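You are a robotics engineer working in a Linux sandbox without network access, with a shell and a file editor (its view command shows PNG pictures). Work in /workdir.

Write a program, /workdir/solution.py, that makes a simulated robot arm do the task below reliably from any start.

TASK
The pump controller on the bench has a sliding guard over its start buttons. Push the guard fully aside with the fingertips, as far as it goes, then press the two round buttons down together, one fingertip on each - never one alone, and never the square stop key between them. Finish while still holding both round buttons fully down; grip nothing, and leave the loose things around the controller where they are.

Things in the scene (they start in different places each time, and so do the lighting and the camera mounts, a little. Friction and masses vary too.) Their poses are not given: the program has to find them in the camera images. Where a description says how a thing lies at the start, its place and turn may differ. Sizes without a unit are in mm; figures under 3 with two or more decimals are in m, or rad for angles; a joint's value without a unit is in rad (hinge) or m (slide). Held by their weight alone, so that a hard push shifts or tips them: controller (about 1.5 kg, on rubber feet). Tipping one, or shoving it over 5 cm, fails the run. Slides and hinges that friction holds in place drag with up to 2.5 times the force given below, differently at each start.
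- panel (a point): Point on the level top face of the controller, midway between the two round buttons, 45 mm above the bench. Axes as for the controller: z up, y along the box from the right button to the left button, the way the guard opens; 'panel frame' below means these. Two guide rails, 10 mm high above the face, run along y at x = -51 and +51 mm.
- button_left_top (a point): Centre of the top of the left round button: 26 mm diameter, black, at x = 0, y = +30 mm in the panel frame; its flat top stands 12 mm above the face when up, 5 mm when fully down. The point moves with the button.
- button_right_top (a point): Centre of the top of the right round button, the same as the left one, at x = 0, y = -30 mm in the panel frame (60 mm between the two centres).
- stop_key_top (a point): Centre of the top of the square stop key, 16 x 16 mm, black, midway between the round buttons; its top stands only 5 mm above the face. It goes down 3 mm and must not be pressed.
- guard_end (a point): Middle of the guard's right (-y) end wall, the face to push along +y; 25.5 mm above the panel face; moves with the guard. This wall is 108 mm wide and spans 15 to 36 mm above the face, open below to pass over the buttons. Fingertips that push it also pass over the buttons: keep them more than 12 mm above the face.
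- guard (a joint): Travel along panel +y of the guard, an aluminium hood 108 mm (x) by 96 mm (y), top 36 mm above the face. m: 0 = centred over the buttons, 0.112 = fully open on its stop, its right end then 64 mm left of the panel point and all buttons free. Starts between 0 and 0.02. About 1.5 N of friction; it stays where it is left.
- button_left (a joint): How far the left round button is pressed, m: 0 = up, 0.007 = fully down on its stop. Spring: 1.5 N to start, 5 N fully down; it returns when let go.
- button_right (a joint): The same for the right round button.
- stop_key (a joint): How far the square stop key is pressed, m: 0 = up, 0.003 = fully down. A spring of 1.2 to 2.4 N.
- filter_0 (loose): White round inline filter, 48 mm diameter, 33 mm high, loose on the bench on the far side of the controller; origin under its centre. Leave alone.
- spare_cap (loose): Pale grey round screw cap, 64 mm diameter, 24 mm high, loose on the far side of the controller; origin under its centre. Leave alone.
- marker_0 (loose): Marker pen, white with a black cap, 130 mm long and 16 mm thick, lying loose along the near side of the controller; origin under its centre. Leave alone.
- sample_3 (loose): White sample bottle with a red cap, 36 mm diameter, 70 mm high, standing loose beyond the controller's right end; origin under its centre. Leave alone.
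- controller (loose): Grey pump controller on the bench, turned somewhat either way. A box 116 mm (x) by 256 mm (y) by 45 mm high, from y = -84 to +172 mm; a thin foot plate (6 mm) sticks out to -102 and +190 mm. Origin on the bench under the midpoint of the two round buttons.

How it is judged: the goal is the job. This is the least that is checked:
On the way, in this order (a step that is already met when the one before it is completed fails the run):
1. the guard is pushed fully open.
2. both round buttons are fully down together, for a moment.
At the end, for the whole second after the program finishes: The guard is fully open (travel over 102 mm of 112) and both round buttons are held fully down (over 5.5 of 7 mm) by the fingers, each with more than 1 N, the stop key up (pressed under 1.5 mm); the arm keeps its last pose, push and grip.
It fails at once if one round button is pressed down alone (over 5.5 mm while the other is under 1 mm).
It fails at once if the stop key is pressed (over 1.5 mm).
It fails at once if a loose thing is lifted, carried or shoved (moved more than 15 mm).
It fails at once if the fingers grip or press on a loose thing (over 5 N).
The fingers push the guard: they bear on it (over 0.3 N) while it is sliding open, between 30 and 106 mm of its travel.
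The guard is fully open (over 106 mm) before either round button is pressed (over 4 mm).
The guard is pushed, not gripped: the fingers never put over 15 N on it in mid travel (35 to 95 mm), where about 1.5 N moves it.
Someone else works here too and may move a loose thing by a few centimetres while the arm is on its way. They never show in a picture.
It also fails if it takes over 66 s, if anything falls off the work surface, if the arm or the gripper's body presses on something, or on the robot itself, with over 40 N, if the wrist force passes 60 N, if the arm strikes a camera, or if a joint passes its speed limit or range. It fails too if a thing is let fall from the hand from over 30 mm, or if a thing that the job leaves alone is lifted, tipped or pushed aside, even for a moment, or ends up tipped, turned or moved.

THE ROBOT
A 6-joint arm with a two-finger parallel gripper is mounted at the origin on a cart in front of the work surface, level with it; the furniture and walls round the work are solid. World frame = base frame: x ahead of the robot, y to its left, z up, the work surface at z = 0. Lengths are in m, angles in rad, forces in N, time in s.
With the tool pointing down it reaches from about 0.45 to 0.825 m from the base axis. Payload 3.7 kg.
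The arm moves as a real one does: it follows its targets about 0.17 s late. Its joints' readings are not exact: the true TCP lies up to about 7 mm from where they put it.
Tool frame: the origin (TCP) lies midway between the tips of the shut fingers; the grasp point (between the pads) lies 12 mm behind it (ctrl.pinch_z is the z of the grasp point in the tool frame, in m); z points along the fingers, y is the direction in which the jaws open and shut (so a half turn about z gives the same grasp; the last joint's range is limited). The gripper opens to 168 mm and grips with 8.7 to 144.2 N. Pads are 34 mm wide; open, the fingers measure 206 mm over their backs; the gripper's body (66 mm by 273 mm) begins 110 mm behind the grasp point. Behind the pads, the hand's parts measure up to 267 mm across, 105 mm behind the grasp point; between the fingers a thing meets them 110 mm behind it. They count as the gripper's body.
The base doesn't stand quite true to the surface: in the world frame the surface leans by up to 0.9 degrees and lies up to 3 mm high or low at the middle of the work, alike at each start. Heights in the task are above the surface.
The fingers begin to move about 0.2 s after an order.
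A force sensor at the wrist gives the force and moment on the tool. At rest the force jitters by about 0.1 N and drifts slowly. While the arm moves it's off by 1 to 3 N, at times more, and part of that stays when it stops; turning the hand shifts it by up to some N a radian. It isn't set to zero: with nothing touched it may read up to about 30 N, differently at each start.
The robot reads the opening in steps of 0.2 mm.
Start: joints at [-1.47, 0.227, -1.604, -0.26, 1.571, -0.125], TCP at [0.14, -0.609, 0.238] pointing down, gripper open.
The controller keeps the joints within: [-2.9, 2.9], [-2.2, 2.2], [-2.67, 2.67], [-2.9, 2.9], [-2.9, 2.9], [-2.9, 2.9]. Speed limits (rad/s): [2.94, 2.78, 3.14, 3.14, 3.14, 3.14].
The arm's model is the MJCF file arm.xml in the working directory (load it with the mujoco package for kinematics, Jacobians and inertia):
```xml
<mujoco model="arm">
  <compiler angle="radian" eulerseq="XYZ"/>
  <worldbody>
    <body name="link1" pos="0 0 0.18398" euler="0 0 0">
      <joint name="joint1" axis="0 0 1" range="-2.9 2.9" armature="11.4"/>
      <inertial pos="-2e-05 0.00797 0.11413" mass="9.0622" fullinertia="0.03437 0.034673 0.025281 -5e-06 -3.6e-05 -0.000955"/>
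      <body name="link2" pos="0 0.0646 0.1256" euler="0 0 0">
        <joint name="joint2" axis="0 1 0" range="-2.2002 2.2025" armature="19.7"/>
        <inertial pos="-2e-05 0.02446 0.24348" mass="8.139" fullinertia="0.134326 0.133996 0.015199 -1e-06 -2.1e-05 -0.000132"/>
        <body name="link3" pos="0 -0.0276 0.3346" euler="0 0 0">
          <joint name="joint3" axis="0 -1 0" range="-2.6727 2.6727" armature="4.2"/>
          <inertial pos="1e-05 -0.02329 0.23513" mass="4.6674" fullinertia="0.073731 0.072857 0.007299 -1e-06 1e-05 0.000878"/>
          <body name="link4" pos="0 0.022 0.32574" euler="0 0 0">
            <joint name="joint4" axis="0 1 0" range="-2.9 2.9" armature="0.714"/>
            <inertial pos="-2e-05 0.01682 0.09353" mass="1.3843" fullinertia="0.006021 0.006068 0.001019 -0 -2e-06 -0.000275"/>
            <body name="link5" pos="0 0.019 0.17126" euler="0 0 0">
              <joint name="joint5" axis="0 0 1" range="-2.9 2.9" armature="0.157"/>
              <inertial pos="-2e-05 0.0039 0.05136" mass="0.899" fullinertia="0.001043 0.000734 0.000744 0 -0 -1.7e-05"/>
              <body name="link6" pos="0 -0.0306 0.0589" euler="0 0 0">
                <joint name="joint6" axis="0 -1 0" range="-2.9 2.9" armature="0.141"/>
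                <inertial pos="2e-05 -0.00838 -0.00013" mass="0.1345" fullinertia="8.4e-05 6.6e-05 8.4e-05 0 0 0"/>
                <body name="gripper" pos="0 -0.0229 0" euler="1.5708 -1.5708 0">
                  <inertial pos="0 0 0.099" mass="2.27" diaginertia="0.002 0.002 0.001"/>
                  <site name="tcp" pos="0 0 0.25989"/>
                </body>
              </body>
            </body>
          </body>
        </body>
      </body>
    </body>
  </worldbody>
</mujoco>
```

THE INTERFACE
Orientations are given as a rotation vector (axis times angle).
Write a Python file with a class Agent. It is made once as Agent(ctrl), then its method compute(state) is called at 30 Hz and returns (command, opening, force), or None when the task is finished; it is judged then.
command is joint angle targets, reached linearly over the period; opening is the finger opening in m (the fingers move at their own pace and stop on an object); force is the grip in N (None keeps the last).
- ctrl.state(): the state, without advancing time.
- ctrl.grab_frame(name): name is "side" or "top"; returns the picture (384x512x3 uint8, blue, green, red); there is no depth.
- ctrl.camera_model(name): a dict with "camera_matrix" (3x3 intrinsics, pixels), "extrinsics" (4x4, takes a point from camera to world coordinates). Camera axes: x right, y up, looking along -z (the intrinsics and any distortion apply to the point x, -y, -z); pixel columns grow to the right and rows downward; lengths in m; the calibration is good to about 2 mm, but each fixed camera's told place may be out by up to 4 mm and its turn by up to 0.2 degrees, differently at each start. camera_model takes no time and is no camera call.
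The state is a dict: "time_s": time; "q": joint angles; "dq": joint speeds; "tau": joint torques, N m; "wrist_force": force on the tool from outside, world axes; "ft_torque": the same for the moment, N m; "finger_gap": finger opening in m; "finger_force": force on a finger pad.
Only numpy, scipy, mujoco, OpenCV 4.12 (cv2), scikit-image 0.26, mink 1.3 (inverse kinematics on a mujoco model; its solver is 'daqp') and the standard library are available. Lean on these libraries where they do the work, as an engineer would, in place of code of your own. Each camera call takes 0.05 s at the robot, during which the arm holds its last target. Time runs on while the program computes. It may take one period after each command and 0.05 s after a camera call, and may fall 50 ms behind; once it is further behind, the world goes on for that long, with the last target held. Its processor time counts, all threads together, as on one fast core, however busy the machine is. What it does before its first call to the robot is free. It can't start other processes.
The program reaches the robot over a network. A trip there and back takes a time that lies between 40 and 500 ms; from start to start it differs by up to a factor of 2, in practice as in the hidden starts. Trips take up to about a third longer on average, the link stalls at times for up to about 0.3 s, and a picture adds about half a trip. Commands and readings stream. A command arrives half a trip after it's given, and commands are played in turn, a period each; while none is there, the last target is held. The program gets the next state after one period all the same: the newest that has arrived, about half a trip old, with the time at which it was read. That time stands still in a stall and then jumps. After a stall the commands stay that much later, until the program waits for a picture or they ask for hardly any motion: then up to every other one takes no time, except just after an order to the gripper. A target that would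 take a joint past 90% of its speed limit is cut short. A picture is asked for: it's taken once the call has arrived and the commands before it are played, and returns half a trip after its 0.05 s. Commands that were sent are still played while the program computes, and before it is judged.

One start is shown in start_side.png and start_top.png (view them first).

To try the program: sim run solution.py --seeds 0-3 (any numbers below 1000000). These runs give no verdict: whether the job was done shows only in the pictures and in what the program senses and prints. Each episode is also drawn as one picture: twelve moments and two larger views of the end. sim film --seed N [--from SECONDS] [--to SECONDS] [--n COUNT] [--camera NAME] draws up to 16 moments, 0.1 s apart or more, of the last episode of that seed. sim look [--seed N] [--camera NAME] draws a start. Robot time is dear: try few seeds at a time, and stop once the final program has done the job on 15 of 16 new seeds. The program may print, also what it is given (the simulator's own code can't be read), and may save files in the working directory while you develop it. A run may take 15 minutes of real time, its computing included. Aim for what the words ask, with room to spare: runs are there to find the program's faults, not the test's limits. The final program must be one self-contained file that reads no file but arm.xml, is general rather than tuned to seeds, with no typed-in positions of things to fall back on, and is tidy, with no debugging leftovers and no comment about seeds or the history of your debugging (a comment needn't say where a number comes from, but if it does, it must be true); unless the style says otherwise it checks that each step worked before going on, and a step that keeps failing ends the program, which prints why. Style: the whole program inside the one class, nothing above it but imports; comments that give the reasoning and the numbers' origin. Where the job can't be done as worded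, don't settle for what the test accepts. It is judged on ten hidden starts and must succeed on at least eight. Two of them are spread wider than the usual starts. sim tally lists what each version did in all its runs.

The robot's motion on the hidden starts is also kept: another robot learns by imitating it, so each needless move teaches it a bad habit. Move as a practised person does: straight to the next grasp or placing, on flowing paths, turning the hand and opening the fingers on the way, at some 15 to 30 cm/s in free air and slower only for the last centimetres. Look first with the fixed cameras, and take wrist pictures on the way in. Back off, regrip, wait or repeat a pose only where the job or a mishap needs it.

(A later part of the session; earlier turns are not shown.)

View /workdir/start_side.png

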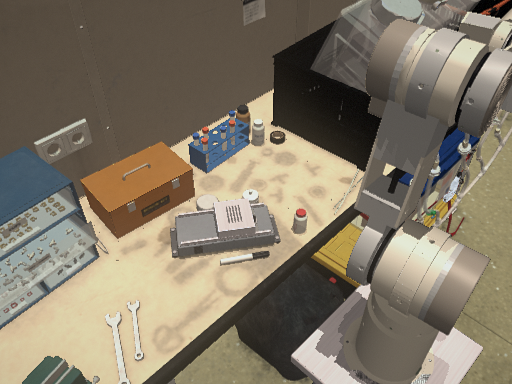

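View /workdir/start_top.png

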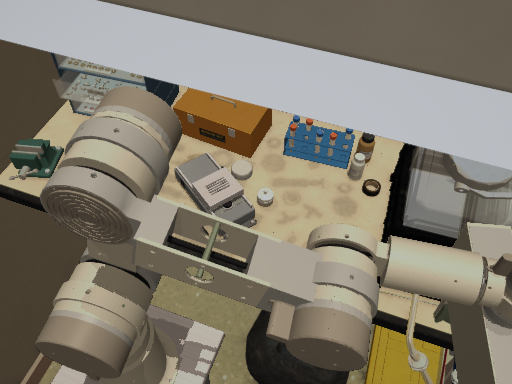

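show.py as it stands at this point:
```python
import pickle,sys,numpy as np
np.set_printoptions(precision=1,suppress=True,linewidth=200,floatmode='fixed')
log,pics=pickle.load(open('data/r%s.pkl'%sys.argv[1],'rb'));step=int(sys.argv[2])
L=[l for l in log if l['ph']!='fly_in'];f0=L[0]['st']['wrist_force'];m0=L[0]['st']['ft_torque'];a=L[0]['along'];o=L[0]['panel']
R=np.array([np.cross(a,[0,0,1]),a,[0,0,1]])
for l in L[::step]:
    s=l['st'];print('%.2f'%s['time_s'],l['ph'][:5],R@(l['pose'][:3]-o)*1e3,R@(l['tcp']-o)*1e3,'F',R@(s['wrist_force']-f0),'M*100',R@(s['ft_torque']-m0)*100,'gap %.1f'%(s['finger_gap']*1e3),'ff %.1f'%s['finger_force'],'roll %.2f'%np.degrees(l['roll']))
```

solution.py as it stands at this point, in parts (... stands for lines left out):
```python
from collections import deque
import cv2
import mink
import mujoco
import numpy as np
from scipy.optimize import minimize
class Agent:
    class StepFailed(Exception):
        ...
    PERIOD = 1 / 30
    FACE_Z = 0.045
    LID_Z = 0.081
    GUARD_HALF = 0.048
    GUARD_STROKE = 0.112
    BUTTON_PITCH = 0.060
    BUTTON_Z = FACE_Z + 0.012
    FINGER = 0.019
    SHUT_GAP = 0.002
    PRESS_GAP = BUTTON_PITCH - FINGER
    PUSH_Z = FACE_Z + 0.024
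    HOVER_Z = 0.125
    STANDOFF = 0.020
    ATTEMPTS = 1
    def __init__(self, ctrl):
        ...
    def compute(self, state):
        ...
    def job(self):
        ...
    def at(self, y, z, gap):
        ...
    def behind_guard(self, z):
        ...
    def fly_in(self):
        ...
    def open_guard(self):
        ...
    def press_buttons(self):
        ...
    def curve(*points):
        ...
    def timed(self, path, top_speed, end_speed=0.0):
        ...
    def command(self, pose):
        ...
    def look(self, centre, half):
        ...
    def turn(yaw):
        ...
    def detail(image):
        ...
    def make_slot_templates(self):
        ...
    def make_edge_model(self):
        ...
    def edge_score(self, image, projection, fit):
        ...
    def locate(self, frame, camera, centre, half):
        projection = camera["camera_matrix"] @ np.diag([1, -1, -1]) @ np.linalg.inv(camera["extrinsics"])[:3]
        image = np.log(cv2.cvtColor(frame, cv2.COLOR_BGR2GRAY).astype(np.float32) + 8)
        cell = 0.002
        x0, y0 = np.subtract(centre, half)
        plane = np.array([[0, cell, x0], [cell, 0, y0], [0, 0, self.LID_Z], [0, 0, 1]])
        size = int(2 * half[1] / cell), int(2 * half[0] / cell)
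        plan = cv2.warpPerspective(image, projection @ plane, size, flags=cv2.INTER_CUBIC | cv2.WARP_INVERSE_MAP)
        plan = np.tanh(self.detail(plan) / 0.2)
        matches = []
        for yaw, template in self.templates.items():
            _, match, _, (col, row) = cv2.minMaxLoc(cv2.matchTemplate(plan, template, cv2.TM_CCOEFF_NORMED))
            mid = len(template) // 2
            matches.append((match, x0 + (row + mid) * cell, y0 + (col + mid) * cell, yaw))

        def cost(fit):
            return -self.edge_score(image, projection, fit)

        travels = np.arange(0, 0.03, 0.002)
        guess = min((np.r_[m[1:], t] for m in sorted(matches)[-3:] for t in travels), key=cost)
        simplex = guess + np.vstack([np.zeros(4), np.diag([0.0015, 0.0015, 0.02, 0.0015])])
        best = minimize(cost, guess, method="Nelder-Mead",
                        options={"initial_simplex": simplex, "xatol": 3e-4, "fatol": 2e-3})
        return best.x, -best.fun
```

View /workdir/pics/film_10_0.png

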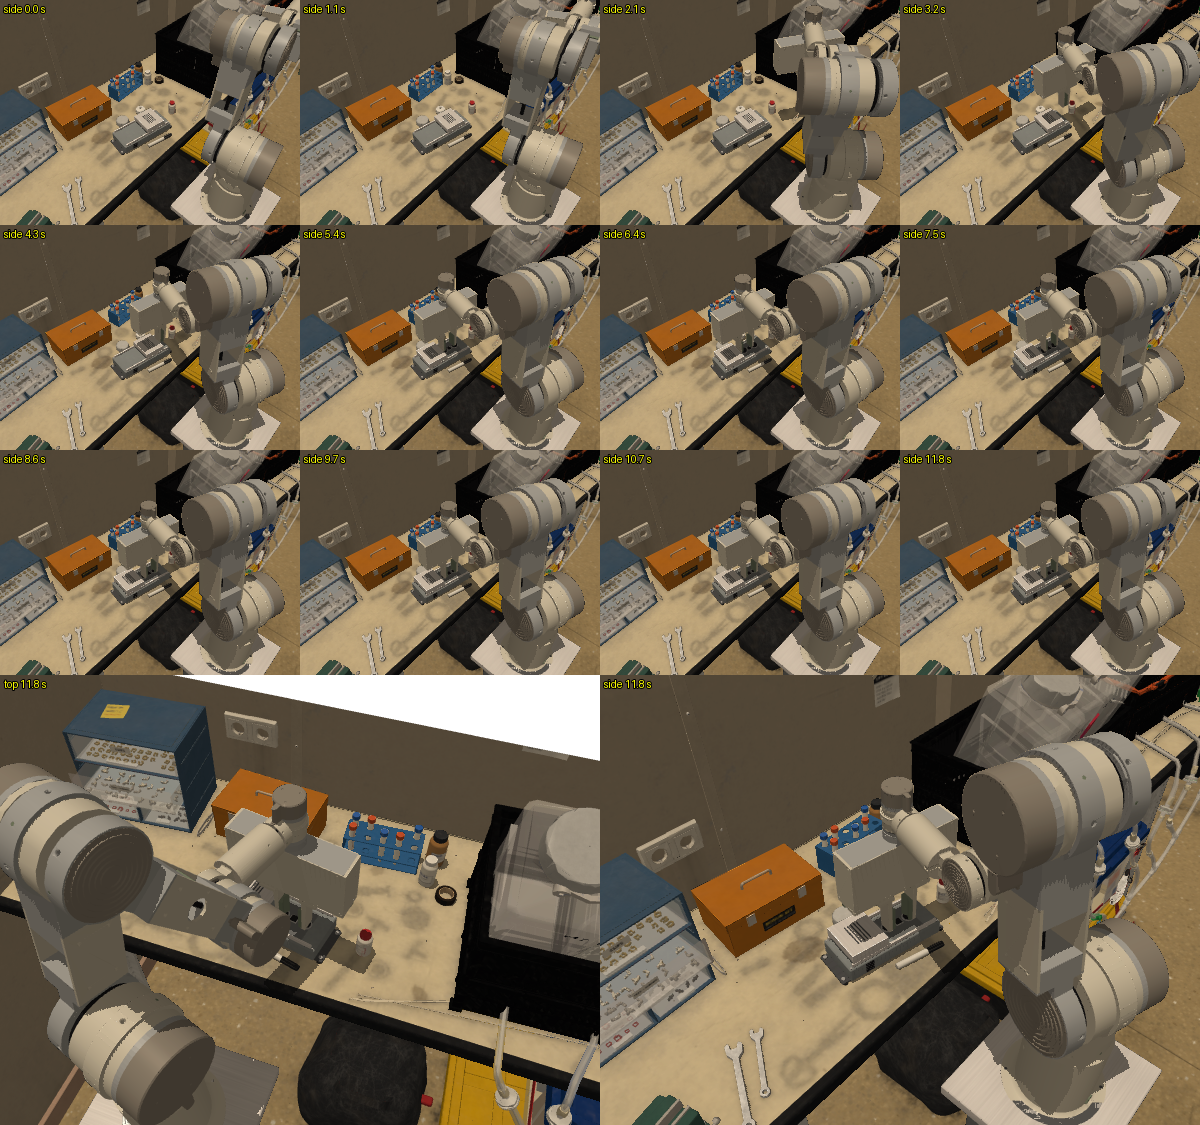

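```bash
cd /workdir; cat > solution.py <<'E'
from collections import deque

import cv2
import mink
import mujoco
import numpy as np
from scipy.interpolate import BPoly
from scipy.optimize import minimize


class Agent:
    """Slides the pump controller's guard open, then holds both round buttons down.

    The hand points down with its jaws along the box throughout. It comes down shut
    behind the guard, pushes with the back of the left fingertip while spreading to the
    buttons' pitch, and steps back from the guard's stop onto the buttons. The camera
    gives the place to some millimetres; touch gives the rest.

    A pose is (x, y, z, yaw, roll, finger gap). Lengths are in m unless stated.
    Each step is a generator that yields one command per period.
    """

    class StepFailed(Exception):
        """A step did not look or feel as it should."""

    PERIOD = 1 / 30
    ATTEMPTS = 3

    # Sizes from the task description.
    FACE_Z = 0.045
    LID_Z = FACE_Z + 0.036
    BUTTON_Z = FACE_Z + 0.012
    BUTTON_STROKE = 0.007
    BUTTON_PITCH = 0.060
    GUARD_HALF = 0.048
    GUARD_STROKE = 0.112
    MAX_DRAG = 2.5 * 1.5              # N, the stiffest guard
    FINGER = (0.206 - 0.168) / 2      # thickness: over the backs, less the opening

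    # Chosen for the motion.
    SHUT_GAP = 0.002                  # slim, but the pads do not press on each other
    PRESS_GAP = BUTTON_PITCH - FINGER  # centres one fingertip on each button
    PUSH_Z = (BUTTON_Z + LID_Z) / 2   # 12 mm over the buttons, 12 mm under the lid
    HOVER_Z = 0.125                   # well over the lid (81 mm) and the bottle (70 mm)
    STANDOFF = 0.020                  # covers the camera's error plus the arm's 7 mm
    CREEP = 0.007                     # m/s; about 2.5 mm in the 0.35 s a touch takes to act on
    TOUCH = 0.5                       # N, a third of the lightest drag or spring
    HOLD = 22.0                       # N: 10 for the two springs, the rest on their stops

    def __init__(self, ctrl):
        self.ctrl = ctrl
        model = mujoco.MjModel.from_xml_path("arm.xml")
        self.planned = mink.Configuration(model)
        self.measured = mink.Configuration(model)
        self.tcp_task = mink.FrameTask("tcp", "site", position_cost=1, orientation_cost=1)
        self.templates = self.make_slot_templates()
        self.edges, self.edge_on_box, self.edge_weights = self.make_edge_model()
        self.wrenches = deque(maxlen=4)
        self.free_wrenches = deque(maxlen=10)
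        self.script = self.job()

    def compute(self, state):
        self.state = state
        self.measured.update(state["q"])
        self.tcp = self.measured.data.site("tcp").xpos.copy()
        # Compared with the wrist sensor, the pad reading is half of what bears on the two
        # fingers, from any side, and it has none of that sensor's offset and drift.
        self.load = 2 * state["finger_force"]
        self.wrenches.append(np.r_[state["wrist_force"], state["ft_torque"]])
        if self.load < self.TOUCH:
            self.free_wrenches.append(self.wrenches[-1])
        return next(self.script, None)

    # ------------------------------------------------------------------ the job

    def job(self):
        self.planned.update(self.state["q"])
        tool = self.planned.data.site("tcp").xmat.reshape(3, 3)
        yaw = np.arctan2(tool[1, 0], tool[0, 0])
        self.pose = np.r_[self.tcp, yaw, 0, self.state["finger_gap"]]

        # First search all of the bench ahead that the arm can work on.
        if not any(self.look((0.55, 0.0), (0.25, 0.36), 0.03) for _ in range(self.ATTEMPTS)):
            print("Giving up: neither camera shows the controller.")
            return
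        yield from self.fly_in()

        for attempt in range(self.ATTEMPTS):
            try:
                # Someone may have moved the box meanwhile, so look again at the last moment.
                # Only a failed attempt can have left the guard further open than at the start.
                max_travel = self.GUARD_STROKE + 0.004 if attempt else 0.03
                if not self.look(self.panel[:2] + 0.04 * self.along[:2], (0.17, 0.17), max_travel):
                    print("The controller is not clear from here; going by the last picture.")
                yield from self.lower_behind_guard()
                yield from self.push_guard()
                yield from self.press_buttons()
                yield from self.seat_buttons()
                return
            except self.StepFailed as why:
                print(f"Attempt {attempt + 1} failed: {why}.")
                yield from self.withdraw()
        print(f"Giving up after {self.ATTEMPTS} failed attempts.")

    def fly_in(self):
        """One sweep to above the guard's end, turning the hand and shutting it on the way."""
        start, goal = self.pose, self.pushing_pose(self.guard_end - self.STANDOFF, self.HOVER_Z)
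        chord = (start + goal) / 2
        # Pass the half-way point 0.48 m from the base and still high: the crate at the right
        # end of the bench comes to about 0.6 m from the base in the pictures.
        middle = chord.copy()
        middle[:2] *= 0.48 / np.hypot(*chord[:2])
        bend = 2 * middle - chord
        bend[2] = start[2]
        path = self.curve(start, bend, goal)
        path[:, 5] = goal[5]
        for pose in self.timed(path, 0.30):
            yield self.command(pose)

    def lower_behind_guard(self):
        """Drop behind the guard and round the corner into the push without stopping."""
        face = self.guard_end - self.STANDOFF
        above = self.pushing_pose(face, self.HOVER_Z)
        low = self.pushing_pose(face, self.PUSH_Z)
        self.face = face + self.STANDOFF / 2
        path = self.curve(self.pose, above, above, low, low, self.pushing_pose(self.face, self.PUSH_Z))
        speed = self.push_speed(touched=False)
        speeds = np.interp(path[:, 2], [self.PUSH_Z, self.HOVER_Z], [speed, 0.15])
        for pose in self.timed(path, speeds, speed):
            yield self.command(pose)
            if self.load > self.TOUCH and self.tcp[2] > self.PUSH_Z + 0.005:
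                raise self.StepFailed("the fingers met something on the way down")

    def push_guard(self):
        """Push until the load rises over the guard's own drag, where its stop should be."""
        drags = []
        speed = self.push_speed(touched=False)
        while True:
            speed = min(self.push_speed(touched=bool(drags)), speed + 0.3 * self.PERIOD)
            self.face += speed * self.PERIOD
            yield self.command(self.pushing_pose(self.face, self.PUSH_Z))

            felt = (self.tcp - self.panel) @ self.along + self.state["finger_gap"] / 2 + self.FINGER
            past_stop = felt - (self.GUARD_STROKE - self.GUARD_HALF)
            if self.load > self.TOUCH:
                if not drags:
                    # The first touch shows the camera's and the arm's joint error along the box.
                    error = felt - self.guard_end
                    self.panel = self.panel + error * self.along
                    self.face -= error
                    past_stop -= error
                drags.append(self.load)
            if not drags and felt > self.guard_end + self.STANDOFF:
                raise self.StepFailed("the fingers did not meet the guard")
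            # The whole box slides at about 6 N (measured), so a small rise has to do.
            # It must last two readings, which the knock of the first touch does not.
            if len(drags) >= 2 and min(drags[-2:]) > min(np.median(drags), self.MAX_DRAG) + 1.0:
                break
            if drags and past_stop > 0.012:
                raise self.StepFailed("the guard's stop was not felt")
        if past_stop < -0.010:
            raise self.StepFailed(f"the guard stuck {-1000 * past_stop:.0f} mm short of its stop")
        # The stop is the best mark for the buttons. The commands still under way nudge the
        # box on by about 1 mm.
        self.panel = self.panel + (past_stop + 0.001) * self.along

    def push_speed(self, touched):
        """Gentle into the guard, brisk in mid travel, a creep where the stop may be."""
        doubt = 0.004 if touched else 0.012
        to_stop = self.GUARD_STROKE - self.GUARD_HALF - self.face - doubt
        return np.clip(4.0 * to_stop, self.CREEP, 0.10 if touched else 0.05)

    def press_buttons(self):
        """Step back over the buttons and take both down to just short of their stops."""
        speed = 0.012
        over = self.panel_pose(0, self.PUSH_Z, self.PRESS_GAP)
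        path = self.curve(self.pose, over, over, self.panel_pose(0, self.PUSH_Z - 0.004, self.PRESS_GAP))
        for pose in self.timed(path, 0.06, speed):
            yield self.command(pose)

        self.top_z = None
        both = False
        while True:
            z = self.tcp[2]
            over_buttons = np.linalg.norm(self.tcp[:2] - self.panel[:2]) < 0.008
            if self.top_z is None and over_buttons and self.load > self.TOUCH:
                self.top_z = z
            if self.top_z is None:
                if z < self.BUTTON_Z - 0.012:
                    raise self.StepFailed("the fingers did not meet the buttons")
                # Readings come late: never run over 4 mm ahead of them, so that a button
                # met alone cannot be driven home before it is noticed.
                floor = z - 0.004
            else:
                # Each spring gives 1.5 N + 0.5 N/mm: the load tells one button from two,
                # and two from something solid.
                depth = self.top_z - z
                springs = self.load / (1.5 + 500 * depth)
                if depth < 0.004 and self.load > 14:
                    raise self.StepFailed("the fingers met something solid instead of the buttons")
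                if not both and depth > 0.002:
                    if springs < 1.4:
                        raise self.StepFailed("only one button is under the fingers")
                    both = True
                floor = self.top_z - (self.BUTTON_STROKE - 0.0005 if both else 0.0045)
            if both and self.pose[2] <= floor:
                return
            pose = self.pose.copy()
            pose[2] = np.clip(floor, pose[2] - speed * self.PERIOD, pose[2])
            yield self.command(pose)

    def seat_buttons(self):
        """Lean on the buttons, rolling the hand slightly until both rest on their stops.

        The bench may lean 0.9 degrees, nearly 1 mm from button to button, so a level hand
        bottoms only one of them.
        """
        steady = 0
        for _ in range(round(6 / self.PERIOD)):
            moment = self.rolling_moment()
            # With one button short of its stop (5 N at most), the load would centre over
            # 15 mm towards the other one.
            seated = self.load > self.HOLD - 4 and abs(moment) < 0.010 * self.load
            steady = steady + 1 if seated else 0
            if steady * self.PERIOD >= 0.4:
                if self.top_z - self.tcp[2] < self.BUTTON_STROKE - 0.0015:
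                    raise self.StepFailed("the buttons stopped short of their stroke")
                return
            # The arm gives about 14 N per mm commanded (measured); these rates keep
            # both loops calm in spite of the late readings.
            pose = self.pose.copy()
            pose[2] -= 1e-4 * (self.HOLD - self.load) * self.PERIOD
            pose[4] = np.clip(pose[4] + 0.04 * moment * self.PERIOD, -0.035, 0.035)
            yield self.command(pose)
        raise self.StepFailed("the buttons did not both settle on their stops")

    def rolling_moment(self):
        """Contact moment about the panel's x axis through the TCP; over 0 if the left bears more."""
        wrench = np.mean(self.wrenches, axis=0) - np.mean(self.free_wrenches, axis=0)
        lever = self.tcp - self.measured.data.body("gripper").xpos
        return (wrench[3:] - np.cross(lever, wrench[:3])) @ self.turn(self.yaw)[:, 0]

    def withdraw(self):
        """Rise clear and return to where the hand does not hide the box from the camera."""
        eased = self.pose - np.r_[0.005 * self.along, 0, 0, 0]
        raised = np.r_[eased[:2], self.HOVER_Z, eased[3:]]
        view = self.pushing_pose(-self.GUARD_HALF - self.STANDOFF, self.HOVER_Z)
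        for pose in self.timed(self.curve(self.pose, eased, raised, raised, raised, view), 0.15):
            yield self.command(pose)

    # ------------------------------------------------------------------- motion

    def panel_pose(self, y, z, gap):
        """The hand over the box's centre line, y from the panel point and z over the bench."""
        return np.r_[(self.panel + y * self.along)[:2], z, self.yaw, 0, gap]

    def pushing_pose(self, face, z):
        """The pose that puts the back of the left finger at panel y = face.

        The hand is shut while it overhangs the box's right end, near the bottle, and
        spreads once it is over the box, in time for the stop.
        """
        gap = np.interp(face, [-0.020, 0.040], [self.SHUT_GAP, self.PRESS_GAP])
        return self.panel_pose(face - self.FINGER - gap / 2, z, gap)

    @staticmethod
    def curve(*poses):
        """Poses along the Bezier curve with these control poses."""
        return BPoly(np.array(poses)[:, None], [0, 1])(np.linspace(0, 1, 80))

    def timed(self, path, top_speed, end_speed=0.0):
        """One pose per period along a path, from rest, at 0.5 m/s^2 or less along it."""
        steps = np.linalg.norm(np.diff(path[:, :3], axis=0), axis=1) + 1e-9
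        s = np.r_[0, np.cumsum(steps)]
        caps = np.full(len(s), top_speed)
        caps[0], caps[-1] = 0, end_speed
        speeds = np.sqrt((caps ** 2 + 2 * 0.5 * abs(s[:, None] - s)).min(axis=1))
        t = np.r_[0, np.cumsum(2 * steps / (speeds[1:] + speeds[:-1]))]
        ticks = np.linspace(0, t[-1], int(t[-1] / self.PERIOD) + 2)[1:]
        return np.column_stack([np.interp(ticks, t, column) for column in path.T])

    def command(self, pose):
        self.pose = pose
        rotation = mink.SO3.from_rpy_radians(np.pi + pose[4], 0, pose[3])
        self.tcp_task.set_target(mink.SE3.from_rotation_and_translation(rotation, pose[:3]))
        for _ in range(2):
            step = mink.solve_ik(self.planned, [self.tcp_task], 1.0, "daqp", damping=1e-8)
            self.planned.integrate_inplace(step, 1.0)
        # 20 N of finger drive holds the gap against the guard's 4 N and the stop's 7 N.
        return self.planned.q, pose[5], 20.0

    # ------------------------------------------------------------------- vision

    def look(self, centre, half_size, max_travel):
        """Update the box's pose and the guard's end from a picture; False if it is not found.

        The side camera goes first: the arm often hides the box from the top one.
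        """
        for name in ("side", "top"):
            frame, camera = self.ctrl.grab_frame(name), self.ctrl.camera_model(name)
            (x, y, yaw, travel), score = self.locate(frame, camera, centre, half_size, max_travel)
            if score > 0.4:
                self.yaw, self.along = yaw, self.turn(yaw)[:, 1]
                self.panel = np.array([x, y, 0]) - travel * self.along
                self.guard_end = travel - self.GUARD_HALF
                return True
        return False

    def locate(self, frame, camera, centre, half_size, max_travel):
        """Fit (lid x, lid y, yaw, guard travel) to one picture; returns the fit and its score."""
        projection = camera["camera_matrix"] @ np.diag([1, -1, -1]) @ np.linalg.inv(camera["extrinsics"])[:3]
        # In log brightness an edge has the same contrast in light and in shadow.
        image = np.log(cv2.cvtColor(frame, cv2.COLOR_BGR2GRAY).astype(np.float32) + 8)

        # Coarse: find the lid's slots in a plan view at the lid's height, 2 mm a cell.
        cell = 0.002
        x0, y0 = np.subtract(centre, half_size)
        plane = np.array([[0, cell, x0], [cell, 0, y0], [0, 0, self.LID_Z], [0, 0, 1]])
        size = int(2 * half_size[1] / cell), int(2 * half_size[0] / cell)
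        plan = cv2.warpPerspective(image, projection @ plane, size, flags=cv2.INTER_CUBIC | cv2.WARP_INVERSE_MAP)
        plan = np.tanh(self.detail(plan) / 0.2)
        matches = []
        for yaw, template in self.templates.items():
            _, match, _, (col, row) = cv2.minMaxLoc(cv2.matchTemplate(plan, template, cv2.TM_CCOEFF_NORMED))
            middle = len(template) // 2
            matches.append((match, x0 + (row + middle) * cell, y0 + (col + middle) * cell, yaw))

        # Fine: lay the edges of lid and box on the picture, starting from the best matches.
        def cost(fit):
            return -self.edge_score(image, projection, fit)

        guesses = [np.r_[match[1:], travel] for match in sorted(matches)[-3:]
                   for travel in np.arange(0, max_travel, cell)]
        guess = min(guesses, key=cost)
        simplex = guess + np.vstack([np.zeros(4), np.diag([0.0015, 0.0015, 0.02, 0.0015])])
        best = minimize(cost, guess, method="Nelder-Mead",
                        options={"initial_simplex": simplex, "xatol": 3e-4, "fatol": 2e-3})
        return best.x, -best.fun

    def edge_score(self, image, projection, fit):
        """Mean contrast across the model's edges: near 0 on clutter, 1 for a perfect fit."""
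        x, y, yaw, travel = fit
        points = self.edges.copy()
        points[:, self.edge_on_box, :, 1] -= travel
        world = points.reshape(2, -1, 3) @ self.turn(yaw).T + [x, y, 0]
        uvw = world @ projection[:, :3].T + projection[:, 3]
        pixels = (uvw[..., :2] / uvw[..., 2:]).astype(np.float32)
        light, dark = cv2.remap(image, pixels, None, cv2.INTER_LINEAR)
        contrast = np.tanh((light - dark) / 0.35).reshape(len(self.edge_weights), -1).mean(axis=1)
        contrast[-2:] = abs(contrast[-2:])  # either side of the face's two ends may be the lighter
        return np.average(contrast, weights=self.edge_weights)

    def make_slot_templates(self):
        """The lid's five dark slots (62 by 4 mm, 8 mm apart in the pictures) at each turn.

        They look the same after a half turn; the box is only turned somewhat either way,
        so the guard always opens towards the robot's left.
        """
        x, y = np.mgrid[-60:60.1:0.5, -60:60.1:0.5]
        slots = (abs(x) < 31) & (abs(y) < 20) & (abs((y + 4) % 8 - 4) < 2)
        templates = {}
        for degrees in range(-72, 73, 4):
            spin = cv2.getRotationMatrix2D((120, 120), degrees, 1)
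            fine = cv2.warpAffine(-slots.astype(np.float32), spin, slots.shape)
            coarse = cv2.GaussianBlur(fine, (0, 0), 2)[::4, ::4]
            templates[np.radians(degrees)] = self.detail(coarse)[10:-10, 10:-10]
        return templates

    @staticmethod
    def make_edge_model():
        """Pairs of points, about a pixel (2.5 mm) to either side of the visible edges.

        Each row, in mm in the panel frame with the guard shut: the axis the edge runs along,
        the light side's and the dark side's place across it, its two ends, its height.
        """
        slots = [("x", y + side, y, -28, 28, 81) for y in range(-16, 17, 8) for side in (-4, 4)]
        lid = [("x", 45.5, 50.5, -50, 50, 81), ("x", -45.5, -50.5, -50, 50, 81),
               ("y", 51.5, 56.5, -44, 44, 81), ("y", -51.5, -56.5, -44, 44, 81)]
        box = [("y", -51, -44, 75, 155, 55), ("y", 51, 46, 75, 155, 55),          # rails
               ("y", -60.5, -55.5, -80, 168, 0),                                  # near wall's foot
               ("x", 192.5, 187.5, -44, 44, 1), ("x", -104.5, -99.5, -44, 0, 6),  # foot plate's ends
               ("x", 169.5, 174.5, -45, 45, 45), ("x", -86.5, -81.5, -50, 20, 45)]  # face's ends
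        pairs = [[[(t, across, z) if axis == "x" else (across, t, z) for t in np.linspace(first, last, 24)]
                  for across in (light, dark)]
                 for axis, light, dark, first, last, z in slots + lid + box]
        on_box = np.arange(len(pairs)) >= len(slots + lid)
        # The ten slot edges together count as much as the lid's four sides.
        weights = np.r_[np.full(len(slots), 0.4), np.ones(len(lid + box))]
        return np.array(pairs).swapaxes(0, 1) / 1000, on_box, weights

    @staticmethod
    def detail(image):
        """Band-pass that keeps the slots and drops shading."""
        return cv2.GaussianBlur(image, (0, 0), 0.8) - cv2.GaussianBlur(image, (0, 0), 4)

    @staticmethod
    def turn(yaw):
        return mink.SO3.from_z_radians(yaw).as_matrix()
E
cat > tail.py <<'E'


import pickle as _pk
_Base = Agent
class _Ctrl:
    def __init__(s, c): s.c = c; s.pics = []
    def grab_frame(s, n):
        f = s.c.grab_frame(n); s.pics.append((n, f, s.c.camera_model(n))); return f
    def __getattr__(s, a): return getattr(s.c, a)
class Agent(_Base):
    def __init__(s, c):
        super().__init__(_Ctrl(c)); s.log = []
    def locate(s, *a):
        r = super().locate(*a); print('fit', (r[0]*[1e3,1e3,57.3,1e3]).round(1).tolist(), round(r[1], 2)); return r
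    def compute(s, st):
        out = super().compute(st)
        g = s.script.gi_yieldfrom
        s.log.append(dict(st=st, tcp=s.tcp, pose=s.pose, roll=s.pose[4], panel=getattr(s,'panel',None), along=getattr(s,'along',None), ph=g.__name__ if g else '', mom=s.rolling_moment() if hasattr(s,'yaw') else 0))
        if out is None:
            L = s.log
            ch = [round(1e3*(b['panel']-a['panel'])@b['along'],1) for a, b in zip(L, L[1:]) if a['ph']=='push_guard' and (a['panel']!=b['panel']).any()]
            pl = [2*l['st']['finger_force'] for l in L if l['ph']=='push_guard' and l['st']['finger_force']>.2]
            T = {}
            for l in L: T.setdefault(l['ph'][:4], round(l['st']['time_s'],1))
            print('shifts', [float(c) for c in ch], 'drag %.1f'%np.median(pl), 'top %.1f depth %.1f load %.1f cop %.1f roll %.2f'%(s.top_z*1e3,(s.top_z-s.tcp[2])*1e3,s.load,1e3*L[-1]['mom']/max(s.load,1),np.degrees(s.pose[4])), T)
            for n in ('side', 'top'): s.ctrl.grab_frame(n)
            key = '%d' % abs(s.ctrl.pics[0][2]['extrinsics'][0, 3] * 1e6)
            print('log', key)
            _pk.dump((s.log, s.ctrl.pics), open('data/r%s.pkl' % key, 'wb'))
        return out
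E
sed -i "s/'roll %.2f'%np.degrees(l\['roll'\]))/'roll %.2f'%np.degrees(l['roll']),'m %.2f'%l['mom'])/; s/,'M\*100',R@(s\['ft_torque'\]-m0)\*100//" show.py
rm data/r*; cat solution.py tail.py > dev.py; sim run dev.py --seeds 0-2 | tee out.txt; python show.py $(awk '/log/{print $2}' out.txt | sed -n 2p) 2
```

```text
seed 0: ran (13.94 s, 0.08 s of it while the program computed)
  peaks (forces smoothed over 0.04 s; joint_speed as a share of its limit): {'wrist_N': 31.38, 'joint_speed': 0.21}
  printed:
    fit [472.6, -70.2, -11.1, 0.3] 0.76
    fit [472.6, -70.4, -11.2, -0.3] 0.67
    shifts [-2.9, -2.2] drag 2.2 top 57.3 depth 7.4 load 24.7 cop 1.9 roll 0.72 {'fly_': 0.0, 'lowe': 2.8, 'push': 3.9, 'pres': 6.3, 'seat': 8.4, '': 12.1}
    log 148514
seed 1: ran (12.64 s, 0.05 s of it while the program computed)
  peaks (forces smoothed over 0.04 s; joint_speed as a share of its limit): {'wrist_N': 32.53, 'joint_speed': 0.21}
  printed:
    fit [500.1, -34.4, 20.8, 29.3] 0.66
    fit [501.3, -34.2, 20.8, 13.3] 0.55
    shifts [5.8, -1.4] drag 3.0 top 57.5 depth 7.7 load 27.3 cop -7.8 roll 1.25 {'fly_': 0.0, 'lowe': 2.9, 'push': 4.0, 'pres': 6.6, 'seat': 8.4, '': 11.0}
    log 130770
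seed 2: ran (11.73 s, 0.05 s of it while the program computed)
  peaks (forces smoothed over 0.04 s; joint_speed as a share of its limit): {'wrist_N': 27.54, 'joint_speed': 0.22}
  printed:
    fit [503.5, 8.1, -36.1, 6.1] 0.76
    fit [503.5, 7.9, -36.0, 5.8] 0.73
    shifts [-9.2, -0.9] drag 3.1 top 57.7 depth 7.2 load 23.6 cop -1.2 roll -0.43 {'fly_': 0.0, 'lowe': 3.0, 'push': 4.0, 'pres': 6.5, 'seat': 8.4, '': 9.9}
    log 126295
seed 0 drawn, picture: /workdir/pics/film_13_0.png
seed 1 drawn, picture: /workdir/pics/film_13_1.png
seed 2 drawn, picture: /workdir/pics/film_13_2.png
3 run
2.94 lower [ -0.9 -74.5 124.9] [-18.7 -81.0 131.6] F [0.0 0.0 0.0] gap 1.9 ff 0.0 roll 0.00 m -0.06
3.22 lower [ -0.5 -74.6 122.9] [ -2.8 -75.2 125.9] F [ 0.8 -0.5 -0.4] gap 1.9 ff 0.0 roll 0.00 m -0.02
3.28 lower [ -0.3 -74.7 118.6] [ -2.1 -75.0 125.7] F [ 0.2 -0.4 -0.5] gap 1.9 ff 0.0 roll 0.00 m 0.02
3.35 lower [ -0.1 -74.7 112.1] [ -1.6 -75.2 125.7] F [-0.9 -0.9 -0.1] gap 1.9 ff 0.0 roll 0.00 m 0.02
3.42 lower [ -0.1 -74.6 104.4] [ -0.9 -75.6 125.5] F [-0.0 -0.2  0.4] gap 1.9 ff 0.0 roll 0.00 m 0.02
3.48 lower [ -0.0 -74.4  97.4] [  0.4 -76.3 124.2] F [ 0.5 -0.8  1.3] gap 1.9 ff 0.0 roll 0.00 m -0.01
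3.55 lower [ -0.0 -74.2  91.2] [  1.0 -76.5 120.1] F [ 0.3 -0.4  1.0] gap 1.9 ff 0.0 roll 0.00 m -0.03
3.62 lower [ -0.0 -73.9  85.6] [  0.8 -76.0 113.1] F [ 0.2 -1.1 -0.6] gap 1.9 ff 0.0 roll 0.00 m 0.01
3.67 lower [ -0.0 -73.4  80.7] [  0.4 -75.4 106.0] F [-0.6 -0.4 -1.2] gap 1.9 ff 0.0 roll 0.00 m 0.04
3.75 lower [ -0.0 -72.7  76.4] [ -0.1 -74.8  97.5] F [ 1.2 -0.8 -0.9] gap 1.9 ff 0.0 roll 0.00 m 0.01
3.82 lower [ -0.0 -71.6  72.6] [ -0.2 -74.4  90.9] F [ 0.6 -0.8 -1.1] gap 1.9 ff 0.0 roll 0.00 m 0.01
3.88 lower [ -0.0 -69.5  69.9] [ -0.3 -74.0  85.3] F [-0.3 -0.9 -0.6] gap 1.9 ff 0.0 roll 0.00 m -0.03
3.95 lower [ -0.0 -66.4  69.0] [ -0.3 -73.5  80.5] F [-1.0 -0.7 -1.8] gap 1.9 ff 0.0 roll 0.00 m -0.02
4.02 push_ [ -0.0 -63.1  69.0] [ -0.2 -72.7  76.3] F [-0.3 -0.5 -0.8] gap 1.9 ff 0.0 roll 0.00 m -0.04
4.08 push_ [  0.0 -59.7  69.0] [ -0.2 -71.4  73.2] F [ 0.1 -0.6 -0.9] gap 1.9 ff 0.0 roll 0.00 m -0.02
4.15 push_ [ -0.0 -56.4  69.0] [ -0.5 -68.8  70.1] F [-0.0 -1.3 -0.7] gap 1.9 ff 0.0 roll 0.00 m 0.06
4.22 push_ [  0.0 -53.1  69.0] [ -0.5 -65.8  68.9] F [-0.4 -1.2 -0.9] gap 1.9 ff 0.0 roll 0.00 m 0.12
4.28 push_ [  0.0 -49.7  69.0] [ -0.3 -63.2  68.6] F [ 0.4 -0.8 -0.6] gap 1.9 ff 0.0 roll 0.00 m 0.06
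4.34 push_ [ -0.0 -46.4  69.0] [ -0.0 -60.2  68.9] F [-0.2 -0.9 -0.1] gap 1.9 ff 0.0 roll 0.00 m 0.02
4.42 push_ [  0.0 -43.1  69.0] [  0.3 -56.7  69.3] F [-0.0 -1.2  0.2] gap 1.9 ff 0.0 roll 0.00 m -0.01
4.48 push_ [  0.0 -39.8  69.0] [  0.3 -53.4  69.5] F [-0.1 -0.7  0.1] gap 1.9 ff 0.0 roll 0.00 m -0.01
4.55 push_ [  0.0 -37.6  69.0] [  0.3 -50.1  69.5] F [ 0.8 -0.8  0.2] gap 1.9 ff 0.0 roll 0.00 m -0.03
4.62 push_ [  0.0 -32.8  69.0] [  0.3 -47.1  69.5] F [ 0.6 -4.0 -0.2] gap 1.9 ff 1.5 roll 0.00 m -0.00
4.68 push_ [  0.0 -28.9  69.0] [  0.3 -44.0  69.5] F [ 0.9 -3.8  0.3] gap 1.9 ff 1.5 roll 0.00 m 0.05
4.75 push_ [ -0.0 -24.4  69.0] [  0.3 -40.9  69.6] F [ 1.1 -3.9  1.9] gap 1.9 ff 1.5 roll 0.00 m 0.02
4.82 push_ [ -0.0 -19.9  69.0] [  0.3 -37.6  69.5] F [ 0.9 -3.9  2.8] gap 2.3 ff 1.6 roll 0.00 m -0.01
4.88 push_ [ -0.0 -15.4  69.0] [  0.2 -33.8  69.5] F [ 1.0 -4.0  2.1] gap 3.1 ff 1.6 roll 0.00 m 0.04
4.95 push_ [ -0.0 -10.9  69.0] [  0.2 -29.6  69.4] F [ 0.5 -4.6  2.7] gap 3.7 ff 1.6 roll 0.00 m 0.05
5.02 push_ [ 0.0 -6.4 69.0] [  0.1 -25.2  69.3] F [ 0.7 -4.6  3.8] gap 6.6 ff 1.6 roll 0.00 m 0.10
5.08 push_ [ 0.0 -1.9 69.0] [  0.1 -20.6  69.2] F [ 0.7 -3.4  3.1] gap 10.4 ff 1.6 roll 0.00 m 0.03
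5.15 push_ [ 0.0  2.6 69.0] [  0.1 -16.1  69.2] F [ 1.1 -4.4  3.6] gap 14.7 ff 1.6 roll 0.00 m -0.02
5.22 push_ [ 0.0  7.1 69.0] [  0.1 -11.6  69.2] F [ 1.3 -3.7  3.0] gap 18.9 ff 1.6 roll 0.00 m 0.01
5.28 push_ [-0.0 11.8 69.0] [ 0.0 -7.0 69.1] F [ 0.4 -4.3  2.5] gap 23.4 ff 1.6 roll 0.00 m -0.02
5.35 push_ [-0.0 15.4 69.0] [ 0.0 -2.5 69.1] F [ 0.4 -4.9  3.2] gap 27.6 ff 1.6 roll 0.00 m 0.07
5.42 push_ [-0.0 18.1 69.0] [ 0.0  2.0 69.1] F [ 0.8 -4.6  2.5] gap 32.0 ff 1.6 roll 0.00 m 0.14
5.47 push_ [-0.0 20.2 69.0] [ 0.0  6.1 69.0] F [ 0.6 -4.1  2.7] gap 35.7 ff 1.6 roll 0.00 m 0.12
5.55 push_ [ 0.0 21.7 69.0] [ 0.0 11.1 69.0] F [ 1.3 -3.8  3.1] gap 39.8 ff 1.6 roll 0.00 m 0.07
5.62 push_ [ 0.0 22.8 69.0] [ 0.1 14.8 69.1] F [ 0.3 -2.7  2.9] gap 40.7 ff 1.5 roll 0.00 m -0.04
5.68 push_ [-0.0 23.7 69.0] [ 0.1 17.6 69.1] F [ 0.7 -3.0  2.3] gap 40.9 ff 1.5 roll 0.00 m -0.08
5.75 push_ [-0.0 24.3 69.0] [ 0.1 19.7 69.1] F [ 1.1 -2.6  2.6] gap 40.9 ff 1.5 roll 0.00 m -0.08
5.82 push_ [-0.0 24.8 69.0] [ 0.0 21.3 69.0] F [ 0.6 -3.3  2.3] gap 40.9 ff 1.4 roll 0.00 m -0.08
5.88 push_ [ 0.0 25.3 69.0] [-0.0 22.4 69.0] F [ 0.8 -3.2  2.4] gap 40.9 ff 1.4 roll 0.00 m -0.03
5.95 push_ [ 0.0 25.8 69.0] [-0.0 23.3 68.9] F [ 0.7 -2.9  2.3] gap 40.9 ff 1.4 roll 0.00 m -0.05
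6.02 push_ [ 0.0 26.2 69.0] [-0.0 24.0 68.9] F [ 1.0 -3.0  2.5] gap 40.9 ff 1.4 roll 0.00 m -0.07
6.08 push_ [-0.0 26.7 69.0] [-0.0 24.5 69.0] F [ 1.4 -3.7  2.9] gap 40.9 ff 1.4 roll 0.00 m 0.01
6.15 push_ [-0.0 27.2 69.0] [-0.0 25.1 69.0] F [ 1.2 -3.3  2.4] gap 40.9 ff 1.4 roll 0.00 m 0.02
6.22 push_ [-0.0 27.6 69.0] [-0.0 25.6 68.9] F [ 1.1 -3.1  2.6] gap 40.9 ff 1.4 roll 0.00 m -0.04
6.28 push_ [ 0.0 28.1 69.0] [-0.0 26.1 69.0] F [ 0.9 -3.2  2.1] gap 40.9 ff 1.4 roll 0.00 m -0.06
6.35 push_ [ 0.0 28.6 69.0] [-0.0 26.6 69.0] F [ 0.7 -3.4  2.0] gap 40.9 ff 1.4 roll 0.00 m -0.05
6.42 push_ [-0.0 29.0 69.0] [-0.0 27.1 69.0] F [ 0.9 -3.3  2.5] gap 40.9 ff 1.4 roll 0.00 m -0.04
6.48 push_ [-0.0 29.5 69.0] [-0.0 27.5 69.0] F [ 1.2 -3.5  2.1] gap 40.9 ff 1.4 roll 0.00 m -0.02
6.55 push_ [ 0.0 30.0 69.0] [ 0.0 27.9 69.0] F [ 1.3 -6.6  2.1] gap 40.9 ff 3.2 roll 0.00 m -0.01
6.62 press [ 0.0 28.8 69.0] [-0.1 28.0 69.1] F [ 1.5 -7.1  0.2] gap 40.9 ff 3.2 roll 0.00 m -0.10
6.68 press [-0.0 25.6 69.0] [-0.1 28.4 69.1] F [ 0.9 -7.7  1.1] gap 40.9 ff 3.5 roll 0.00 m -0.12
6.75 press [ 0.0 21.6 69.0] [-0.2 28.7 69.1] F [ 0.9 -7.4  1.3] gap 40.9 ff 3.5 roll 0.00 m -0.08
6.82 press [ 0.0 17.7 69.0] [-0.2 28.8 69.1] F [ 0.6 -7.0  0.9] gap 40.9 ff 3.3 roll 0.00 m -0.10
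6.88 press [ 0.0 13.7 68.9] [-0.2 28.6 69.1] F [ 0.5 -0.6  0.5] gap 40.9 ff 0.5 roll 0.00 m -0.15
6.95 press [ 0.0  9.7 68.7] [-0.1 27.1 68.9] F [-0.6  1.0 -0.1] gap 40.9 ff 0.0 roll 0.00 m -0.20
7.02 press [ 0.0  5.8 68.1] [ 0.0 23.5 68.9] F [-0.1 -0.5 -0.2] gap 40.9 ff 0.0 roll 0.00 m -0.16
7.08 press [ 0.0  4.4 65.7] [ 0.1 19.2 68.8] F [-0.2 -0.4  0.3] gap 40.9 ff 0.0 roll 0.00 m -0.00
7.15 press [ 0.0  4.4 64.6] [ 0.1 14.8 68.6] F [ 0.1  0.4 -0.1] gap 40.9 ff 0.0 roll 0.00 m -0.03
7.22 press [ 0.0  4.4 64.4] [ 0.0 10.6 68.4] F [ 0.3 -0.7  0.2] gap 40.9 ff 0.0 roll 0.00 m -0.05
7.28 press [ 0.0  4.4 63.6] [-0.2  7.1 67.3] F [-0.3 -2.2 -0.0] gap 40.9 ff 0.0 roll 0.00 m 0.12
7.35 press [ 0.0  4.4 62.8] [-0.5  5.4 65.7] F [-0.9 -1.6  0.0] gap 40.9 ff 0.0 roll 0.00 m 0.20
7.41 press [ 0.0  4.4 62.0] [-0.7  5.0 64.3] F [-0.6 -1.2 -0.4] gap 40.9 ff 0.0 roll 0.00 m 0.13
7.48 press [ 0.0  4.4 61.2] [-0.4  4.8 63.7] F [-0.3 -0.3 -0.2] gap 40.9 ff 0.0 roll 0.00 m -0.04
7.55 press [ 0.0  4.4 60.4] [ 0.1  4.4 63.6] F [-0.4 -0.6 -0.0] gap 40.9 ff 0.0 roll 0.00 m -0.12
7.62 press [ 0.0  4.4 59.6] [ 0.6  4.1 63.4] F [-0.4 -0.3 -0.3] gap 40.9 ff 0.0 roll 0.00 m -0.07
7.68 press [ 0.0  4.4 58.9] [ 0.7  3.9 62.8] F [-0.1 -1.2  0.4] gap 40.9 ff 0.0 roll 0.00 m 0.01
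7.75 press [ 0.0  4.4 58.1] [ 0.5  4.0 61.8] F [-0.3 -1.2  0.6] gap 40.9 ff 0.0 roll 0.00 m 0.08
7.82 press [ 0.0  4.4 57.3] [ 0.3  4.2 60.8] F [-0.4 -0.5  0.7] gap 40.9 ff 0.0 roll 0.00 m 0.04
7.88 press [ 0.0  4.4 56.5] [ 0.1  4.3 59.8] F [-0.0 -0.7 -0.2] gap 40.9 ff 0.0 roll 0.00 m -0.03
7.95 press [ 0.0  4.4 55.7] [ 0.1  4.3 59.0] F [ 0.3 -1.0  0.1] gap 40.9 ff 0.0 roll 0.00 m -0.04
8.02 press [ 0.0  4.4 54.9] [ 0.1  4.3 58.2] F [ 0.0 -0.6  0.5] gap 40.9 ff 0.0 roll 0.00 m 0.02
8.07 press [ 0.0  4.4 54.1] [ 0.1  4.3 57.5] F [-0.5 -0.2  1.8] gap 40.9 ff 0.7 roll 0.00 m -0.03
8.15 press [ 0.0  4.4 53.3] [ 0.1  4.3 56.7] F [-0.6 -0.1  2.2] gap 40.9 ff 1.0 roll 0.00 m -0.02
8.22 press [ 0.0  4.4 53.0] [ 0.1  4.3 55.9] F [-1.6  1.3  3.5] gap 40.9 ff 2.0 roll 0.00 m 0.03
8.28 press [ 0.0  4.4 52.2] [ 0.1  4.3 55.1] F [-2.5  1.6  4.9] gap 40.9 ff 2.4 roll 0.00 m -0.02
8.35 press [ 0.0  4.4 51.4] [ 0.1  4.3 54.3] F [-2.6  1.6  5.4] gap 40.9 ff 2.8 roll 0.00 m 0.02
8.42 press [ 0.0  4.4 51.0] [ 0.1  4.3 53.6] F [-2.3  1.8  6.4] gap 40.9 ff 3.1 roll 0.00 m 0.06
8.48 seat_ [ 0.0  4.4 50.9] [ 0.1  4.3 53.1] F [-3.1  2.7  6.5] gap 40.9 ff 3.4 roll 0.01 m 0.05
8.55 seat_ [ 0.0  4.4 50.8] [ 0.1  4.3 52.4] F [-3.7  3.4  7.6] gap 40.9 ff 3.7 roll 0.01 m 0.03
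8.62 seat_ [ 0.0  4.4 50.8] [ 0.1  4.3 51.8] F [-3.3  3.3  7.7] gap 40.9 ff 4.0 roll 0.02 m 0.01
8.68 seat_ [ 0.0  4.4 50.7] [ 0.1  4.3 51.4] F [-3.5  3.2  8.2] gap 40.9 ff 4.2 roll 0.02 m 0.04
8.75 seat_ [ 0.0  4.4 50.6] [ 0.1  4.3 51.1] F [-3.6  3.5  8.7] gap 40.9 ff 4.4 roll 0.03 m 0.09
8.82 seat_ [ 0.0  4.4 50.5] [ 0.1  4.3 51.0] F [-4.2  3.6  8.9] gap 40.9 ff 4.4 roll 0.05 m 0.10
8.88 seat_ [ 0.0  4.4 50.4] [ 0.1  4.3 50.9] F [-4.2  3.9  9.0] gap 40.9 ff 4.4 roll 0.06 m 0.07
8.94 seat_ [ 0.0  4.4 50.3] [ 0.1  4.3 50.9] F [-4.5  3.9  9.1] gap 40.9 ff 4.5 roll 0.07 m 0.07
9.02 seat_ [ 0.0  4.4 50.2] [ 0.1  4.3 50.8] F [-4.0  3.9  8.9] gap 40.9 ff 4.5 roll 0.08 m 0.06
9.08 seat_ [ 0.0  4.4 50.1] [ 0.1  4.3 50.7] F [-3.7  3.7  9.0] gap 40.9 ff 4.6 roll 0.09 m 0.07
9.15 seat_ [ 0.0  4.4 50.1] [ 0.1  4.4 50.6] F [-3.7  3.5  9.9] gap 40.9 ff 4.9 roll 0.10 m 0.10
9.22 seat_ [ 0.0  4.4 50.0] [ 0.1  4.4 50.5] F [-4.9  3.8 11.9] gap 41.1 ff 5.9 roll 0.12 m 0.15
9.28 seat_ [ 0.0  4.4 49.9] [ 0.1  4.4 50.5] F [-5.7  4.3 13.4] gap 41.1 ff 6.7 roll 0.15 m 0.20
9.35 seat_ [ 0.0  4.4 49.9] [ 0.1  4.4 50.5] F [-6.8  4.2 15.0] gap 41.1 ff 7.5 roll 0.19 m 0.23
9.42 seat_ [ 0.0  4.4 49.8] [ 0.1  4.4 50.4] F [-7.2  4.3 16.6] gap 41.1 ff 8.3 roll 0.23 m 0.31
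9.47 seat_ [ 0.0  4.4 49.8] [ 0.1  4.4 50.4] F [-7.3  3.7 17.8] gap 41.1 ff 8.8 roll 0.29 m 0.37
9.55 seat_ [ 0.0  4.4 49.8] [ 0.1  4.4 50.4] F [-7.3  3.5 18.3] gap 41.1 ff 9.2 roll 0.34 m 0.36
9.62 seat_ [ 0.0  4.4 49.8] [ 0.1  4.4 50.4] F [-7.9  3.8 18.8] gap 41.1 ff 9.4 roll 0.40 m 0.35
9.68 seat_ [ 0.0  4.4 49.7] [ 0.1  4.4 50.3] F [-8.3  3.9 19.1] gap 41.1 ff 9.6 roll 0.45 m 0.38
9.75 seat_ [ 0.0  4.4 49.7] [ 0.1  4.4 50.3] F [-8.4  4.0 19.7] gap 41.1 ff 9.7 roll 0.52 m 0.41
9.82 seat_ [ 0.0  4.4 49.7] [ 0.1  4.4 50.3] F [-8.5  4.1 19.7] gap 41.1 ff 9.7 roll 0.58 m 0.41
9.88 seat_ [ 0.0  4.4 49.7] [ 0.1  4.4 50.2] F [-8.6  4.1 19.7] gap 41.1 ff 9.8 roll 0.64 m 0.40
9.95 seat_ [ 0.0  4.4 49.7] [ 0.1  4.4 50.2] F [-8.8  4.2 19.5] gap 41.1 ff 9.8 roll 0.70 m 0.39
10.02 seat_ [ 0.0  4.4 49.7] [ 0.1  4.4 50.2] F [-8.6  4.3 19.5] gap 41.1 ff 9.9 roll 0.76 m 0.37
10.08 seat_ [ 0.0  4.4 49.6] [ 0.1  4.4 50.1] F [-8.4  3.9 20.0] gap 41.1 ff 9.9 roll 0.82 m 0.40
10.14 seat_ [ 0.0  4.4 49.6] [ 0.1  4.4 50.1] F [-8.6  3.8 20.1] gap 41.1 ff 10.0 roll 0.88 m 0.46
10.22 seat_ [ 0.0  4.4 49.6] [ 0.1  4.4 50.0] F [-8.2  3.8 19.8] gap 41.1 ff 10.0 roll 0.95 m 0.43
10.28 seat_ [ 0.0  4.4 49.6] [ 0.1  4.4 50.0] F [-8.2  3.7 19.9] gap 41.1 ff 10.0 roll 1.02 m 0.43
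10.35 seat_ [ 0.0  4.4 49.6] [ 0.1  4.4 50.0] F [-8.5  3.7 20.2] gap 41.1 ff 10.0 roll 1.09 m 0.45
10.42 seat_ [ 0.0  4.4 49.6] [ 0.1  4.4 49.9] F [-8.1  4.0 20.0] gap 41.1 ff 10.0 roll 1.15 m 0.43
10.48 seat_ [ 0.0  4.4 49.6] [ 0.1  4.4 49.9] F [-8.8  4.5 21.7] gap 41.1 ff 10.7 roll 1.21 m 0.38
10.54 seat_ [ 0.0  4.4 49.6] [ 0.1  4.4 49.9] F [-9.6  5.2 22.8] gap 41.1 ff 11.4 roll 1.26 m 0.31
10.61 seat_ [ 0.0  4.4 49.6] [ 0.1  4.4 49.9] F [-10.0   6.1  24.3] gap 41.1 ff 12.2 roll 1.30 m 0.20
10.68 seat_ [ 0.0  4.4 49.6] [ 0.2  4.4 49.8] F [-11.3   6.8  26.1] gap 41.1 ff 13.0 roll 1.32 m 0.09
10.75 seat_ [ 0.0  4.4 49.6] [ 0.2  4.3 49.8] F [-11.3   7.5  27.1] gap 40.9 ff 13.5 roll 1.32 m -0.01
10.82 seat_ [ 0.0  4.4 49.7] [ 0.2  4.3 49.8] F [-11.9   8.1  28.2] gap 40.9 ff 14.1 roll 1.30 m -0.12
10.88 seat_ [ 0.0  4.4 49.7] [ 0.2  4.3 49.8] F [-12.0   8.1  29.1] gap 40.9 ff 14.5 roll 1.28 m -0.16
10.95 seat_ [ 0.0  4.4 49.8] [ 0.2  4.3 49.8] F [-11.7   8.2  28.2] gap 40.9 ff 14.0 roll 1.25 m -0.19
```

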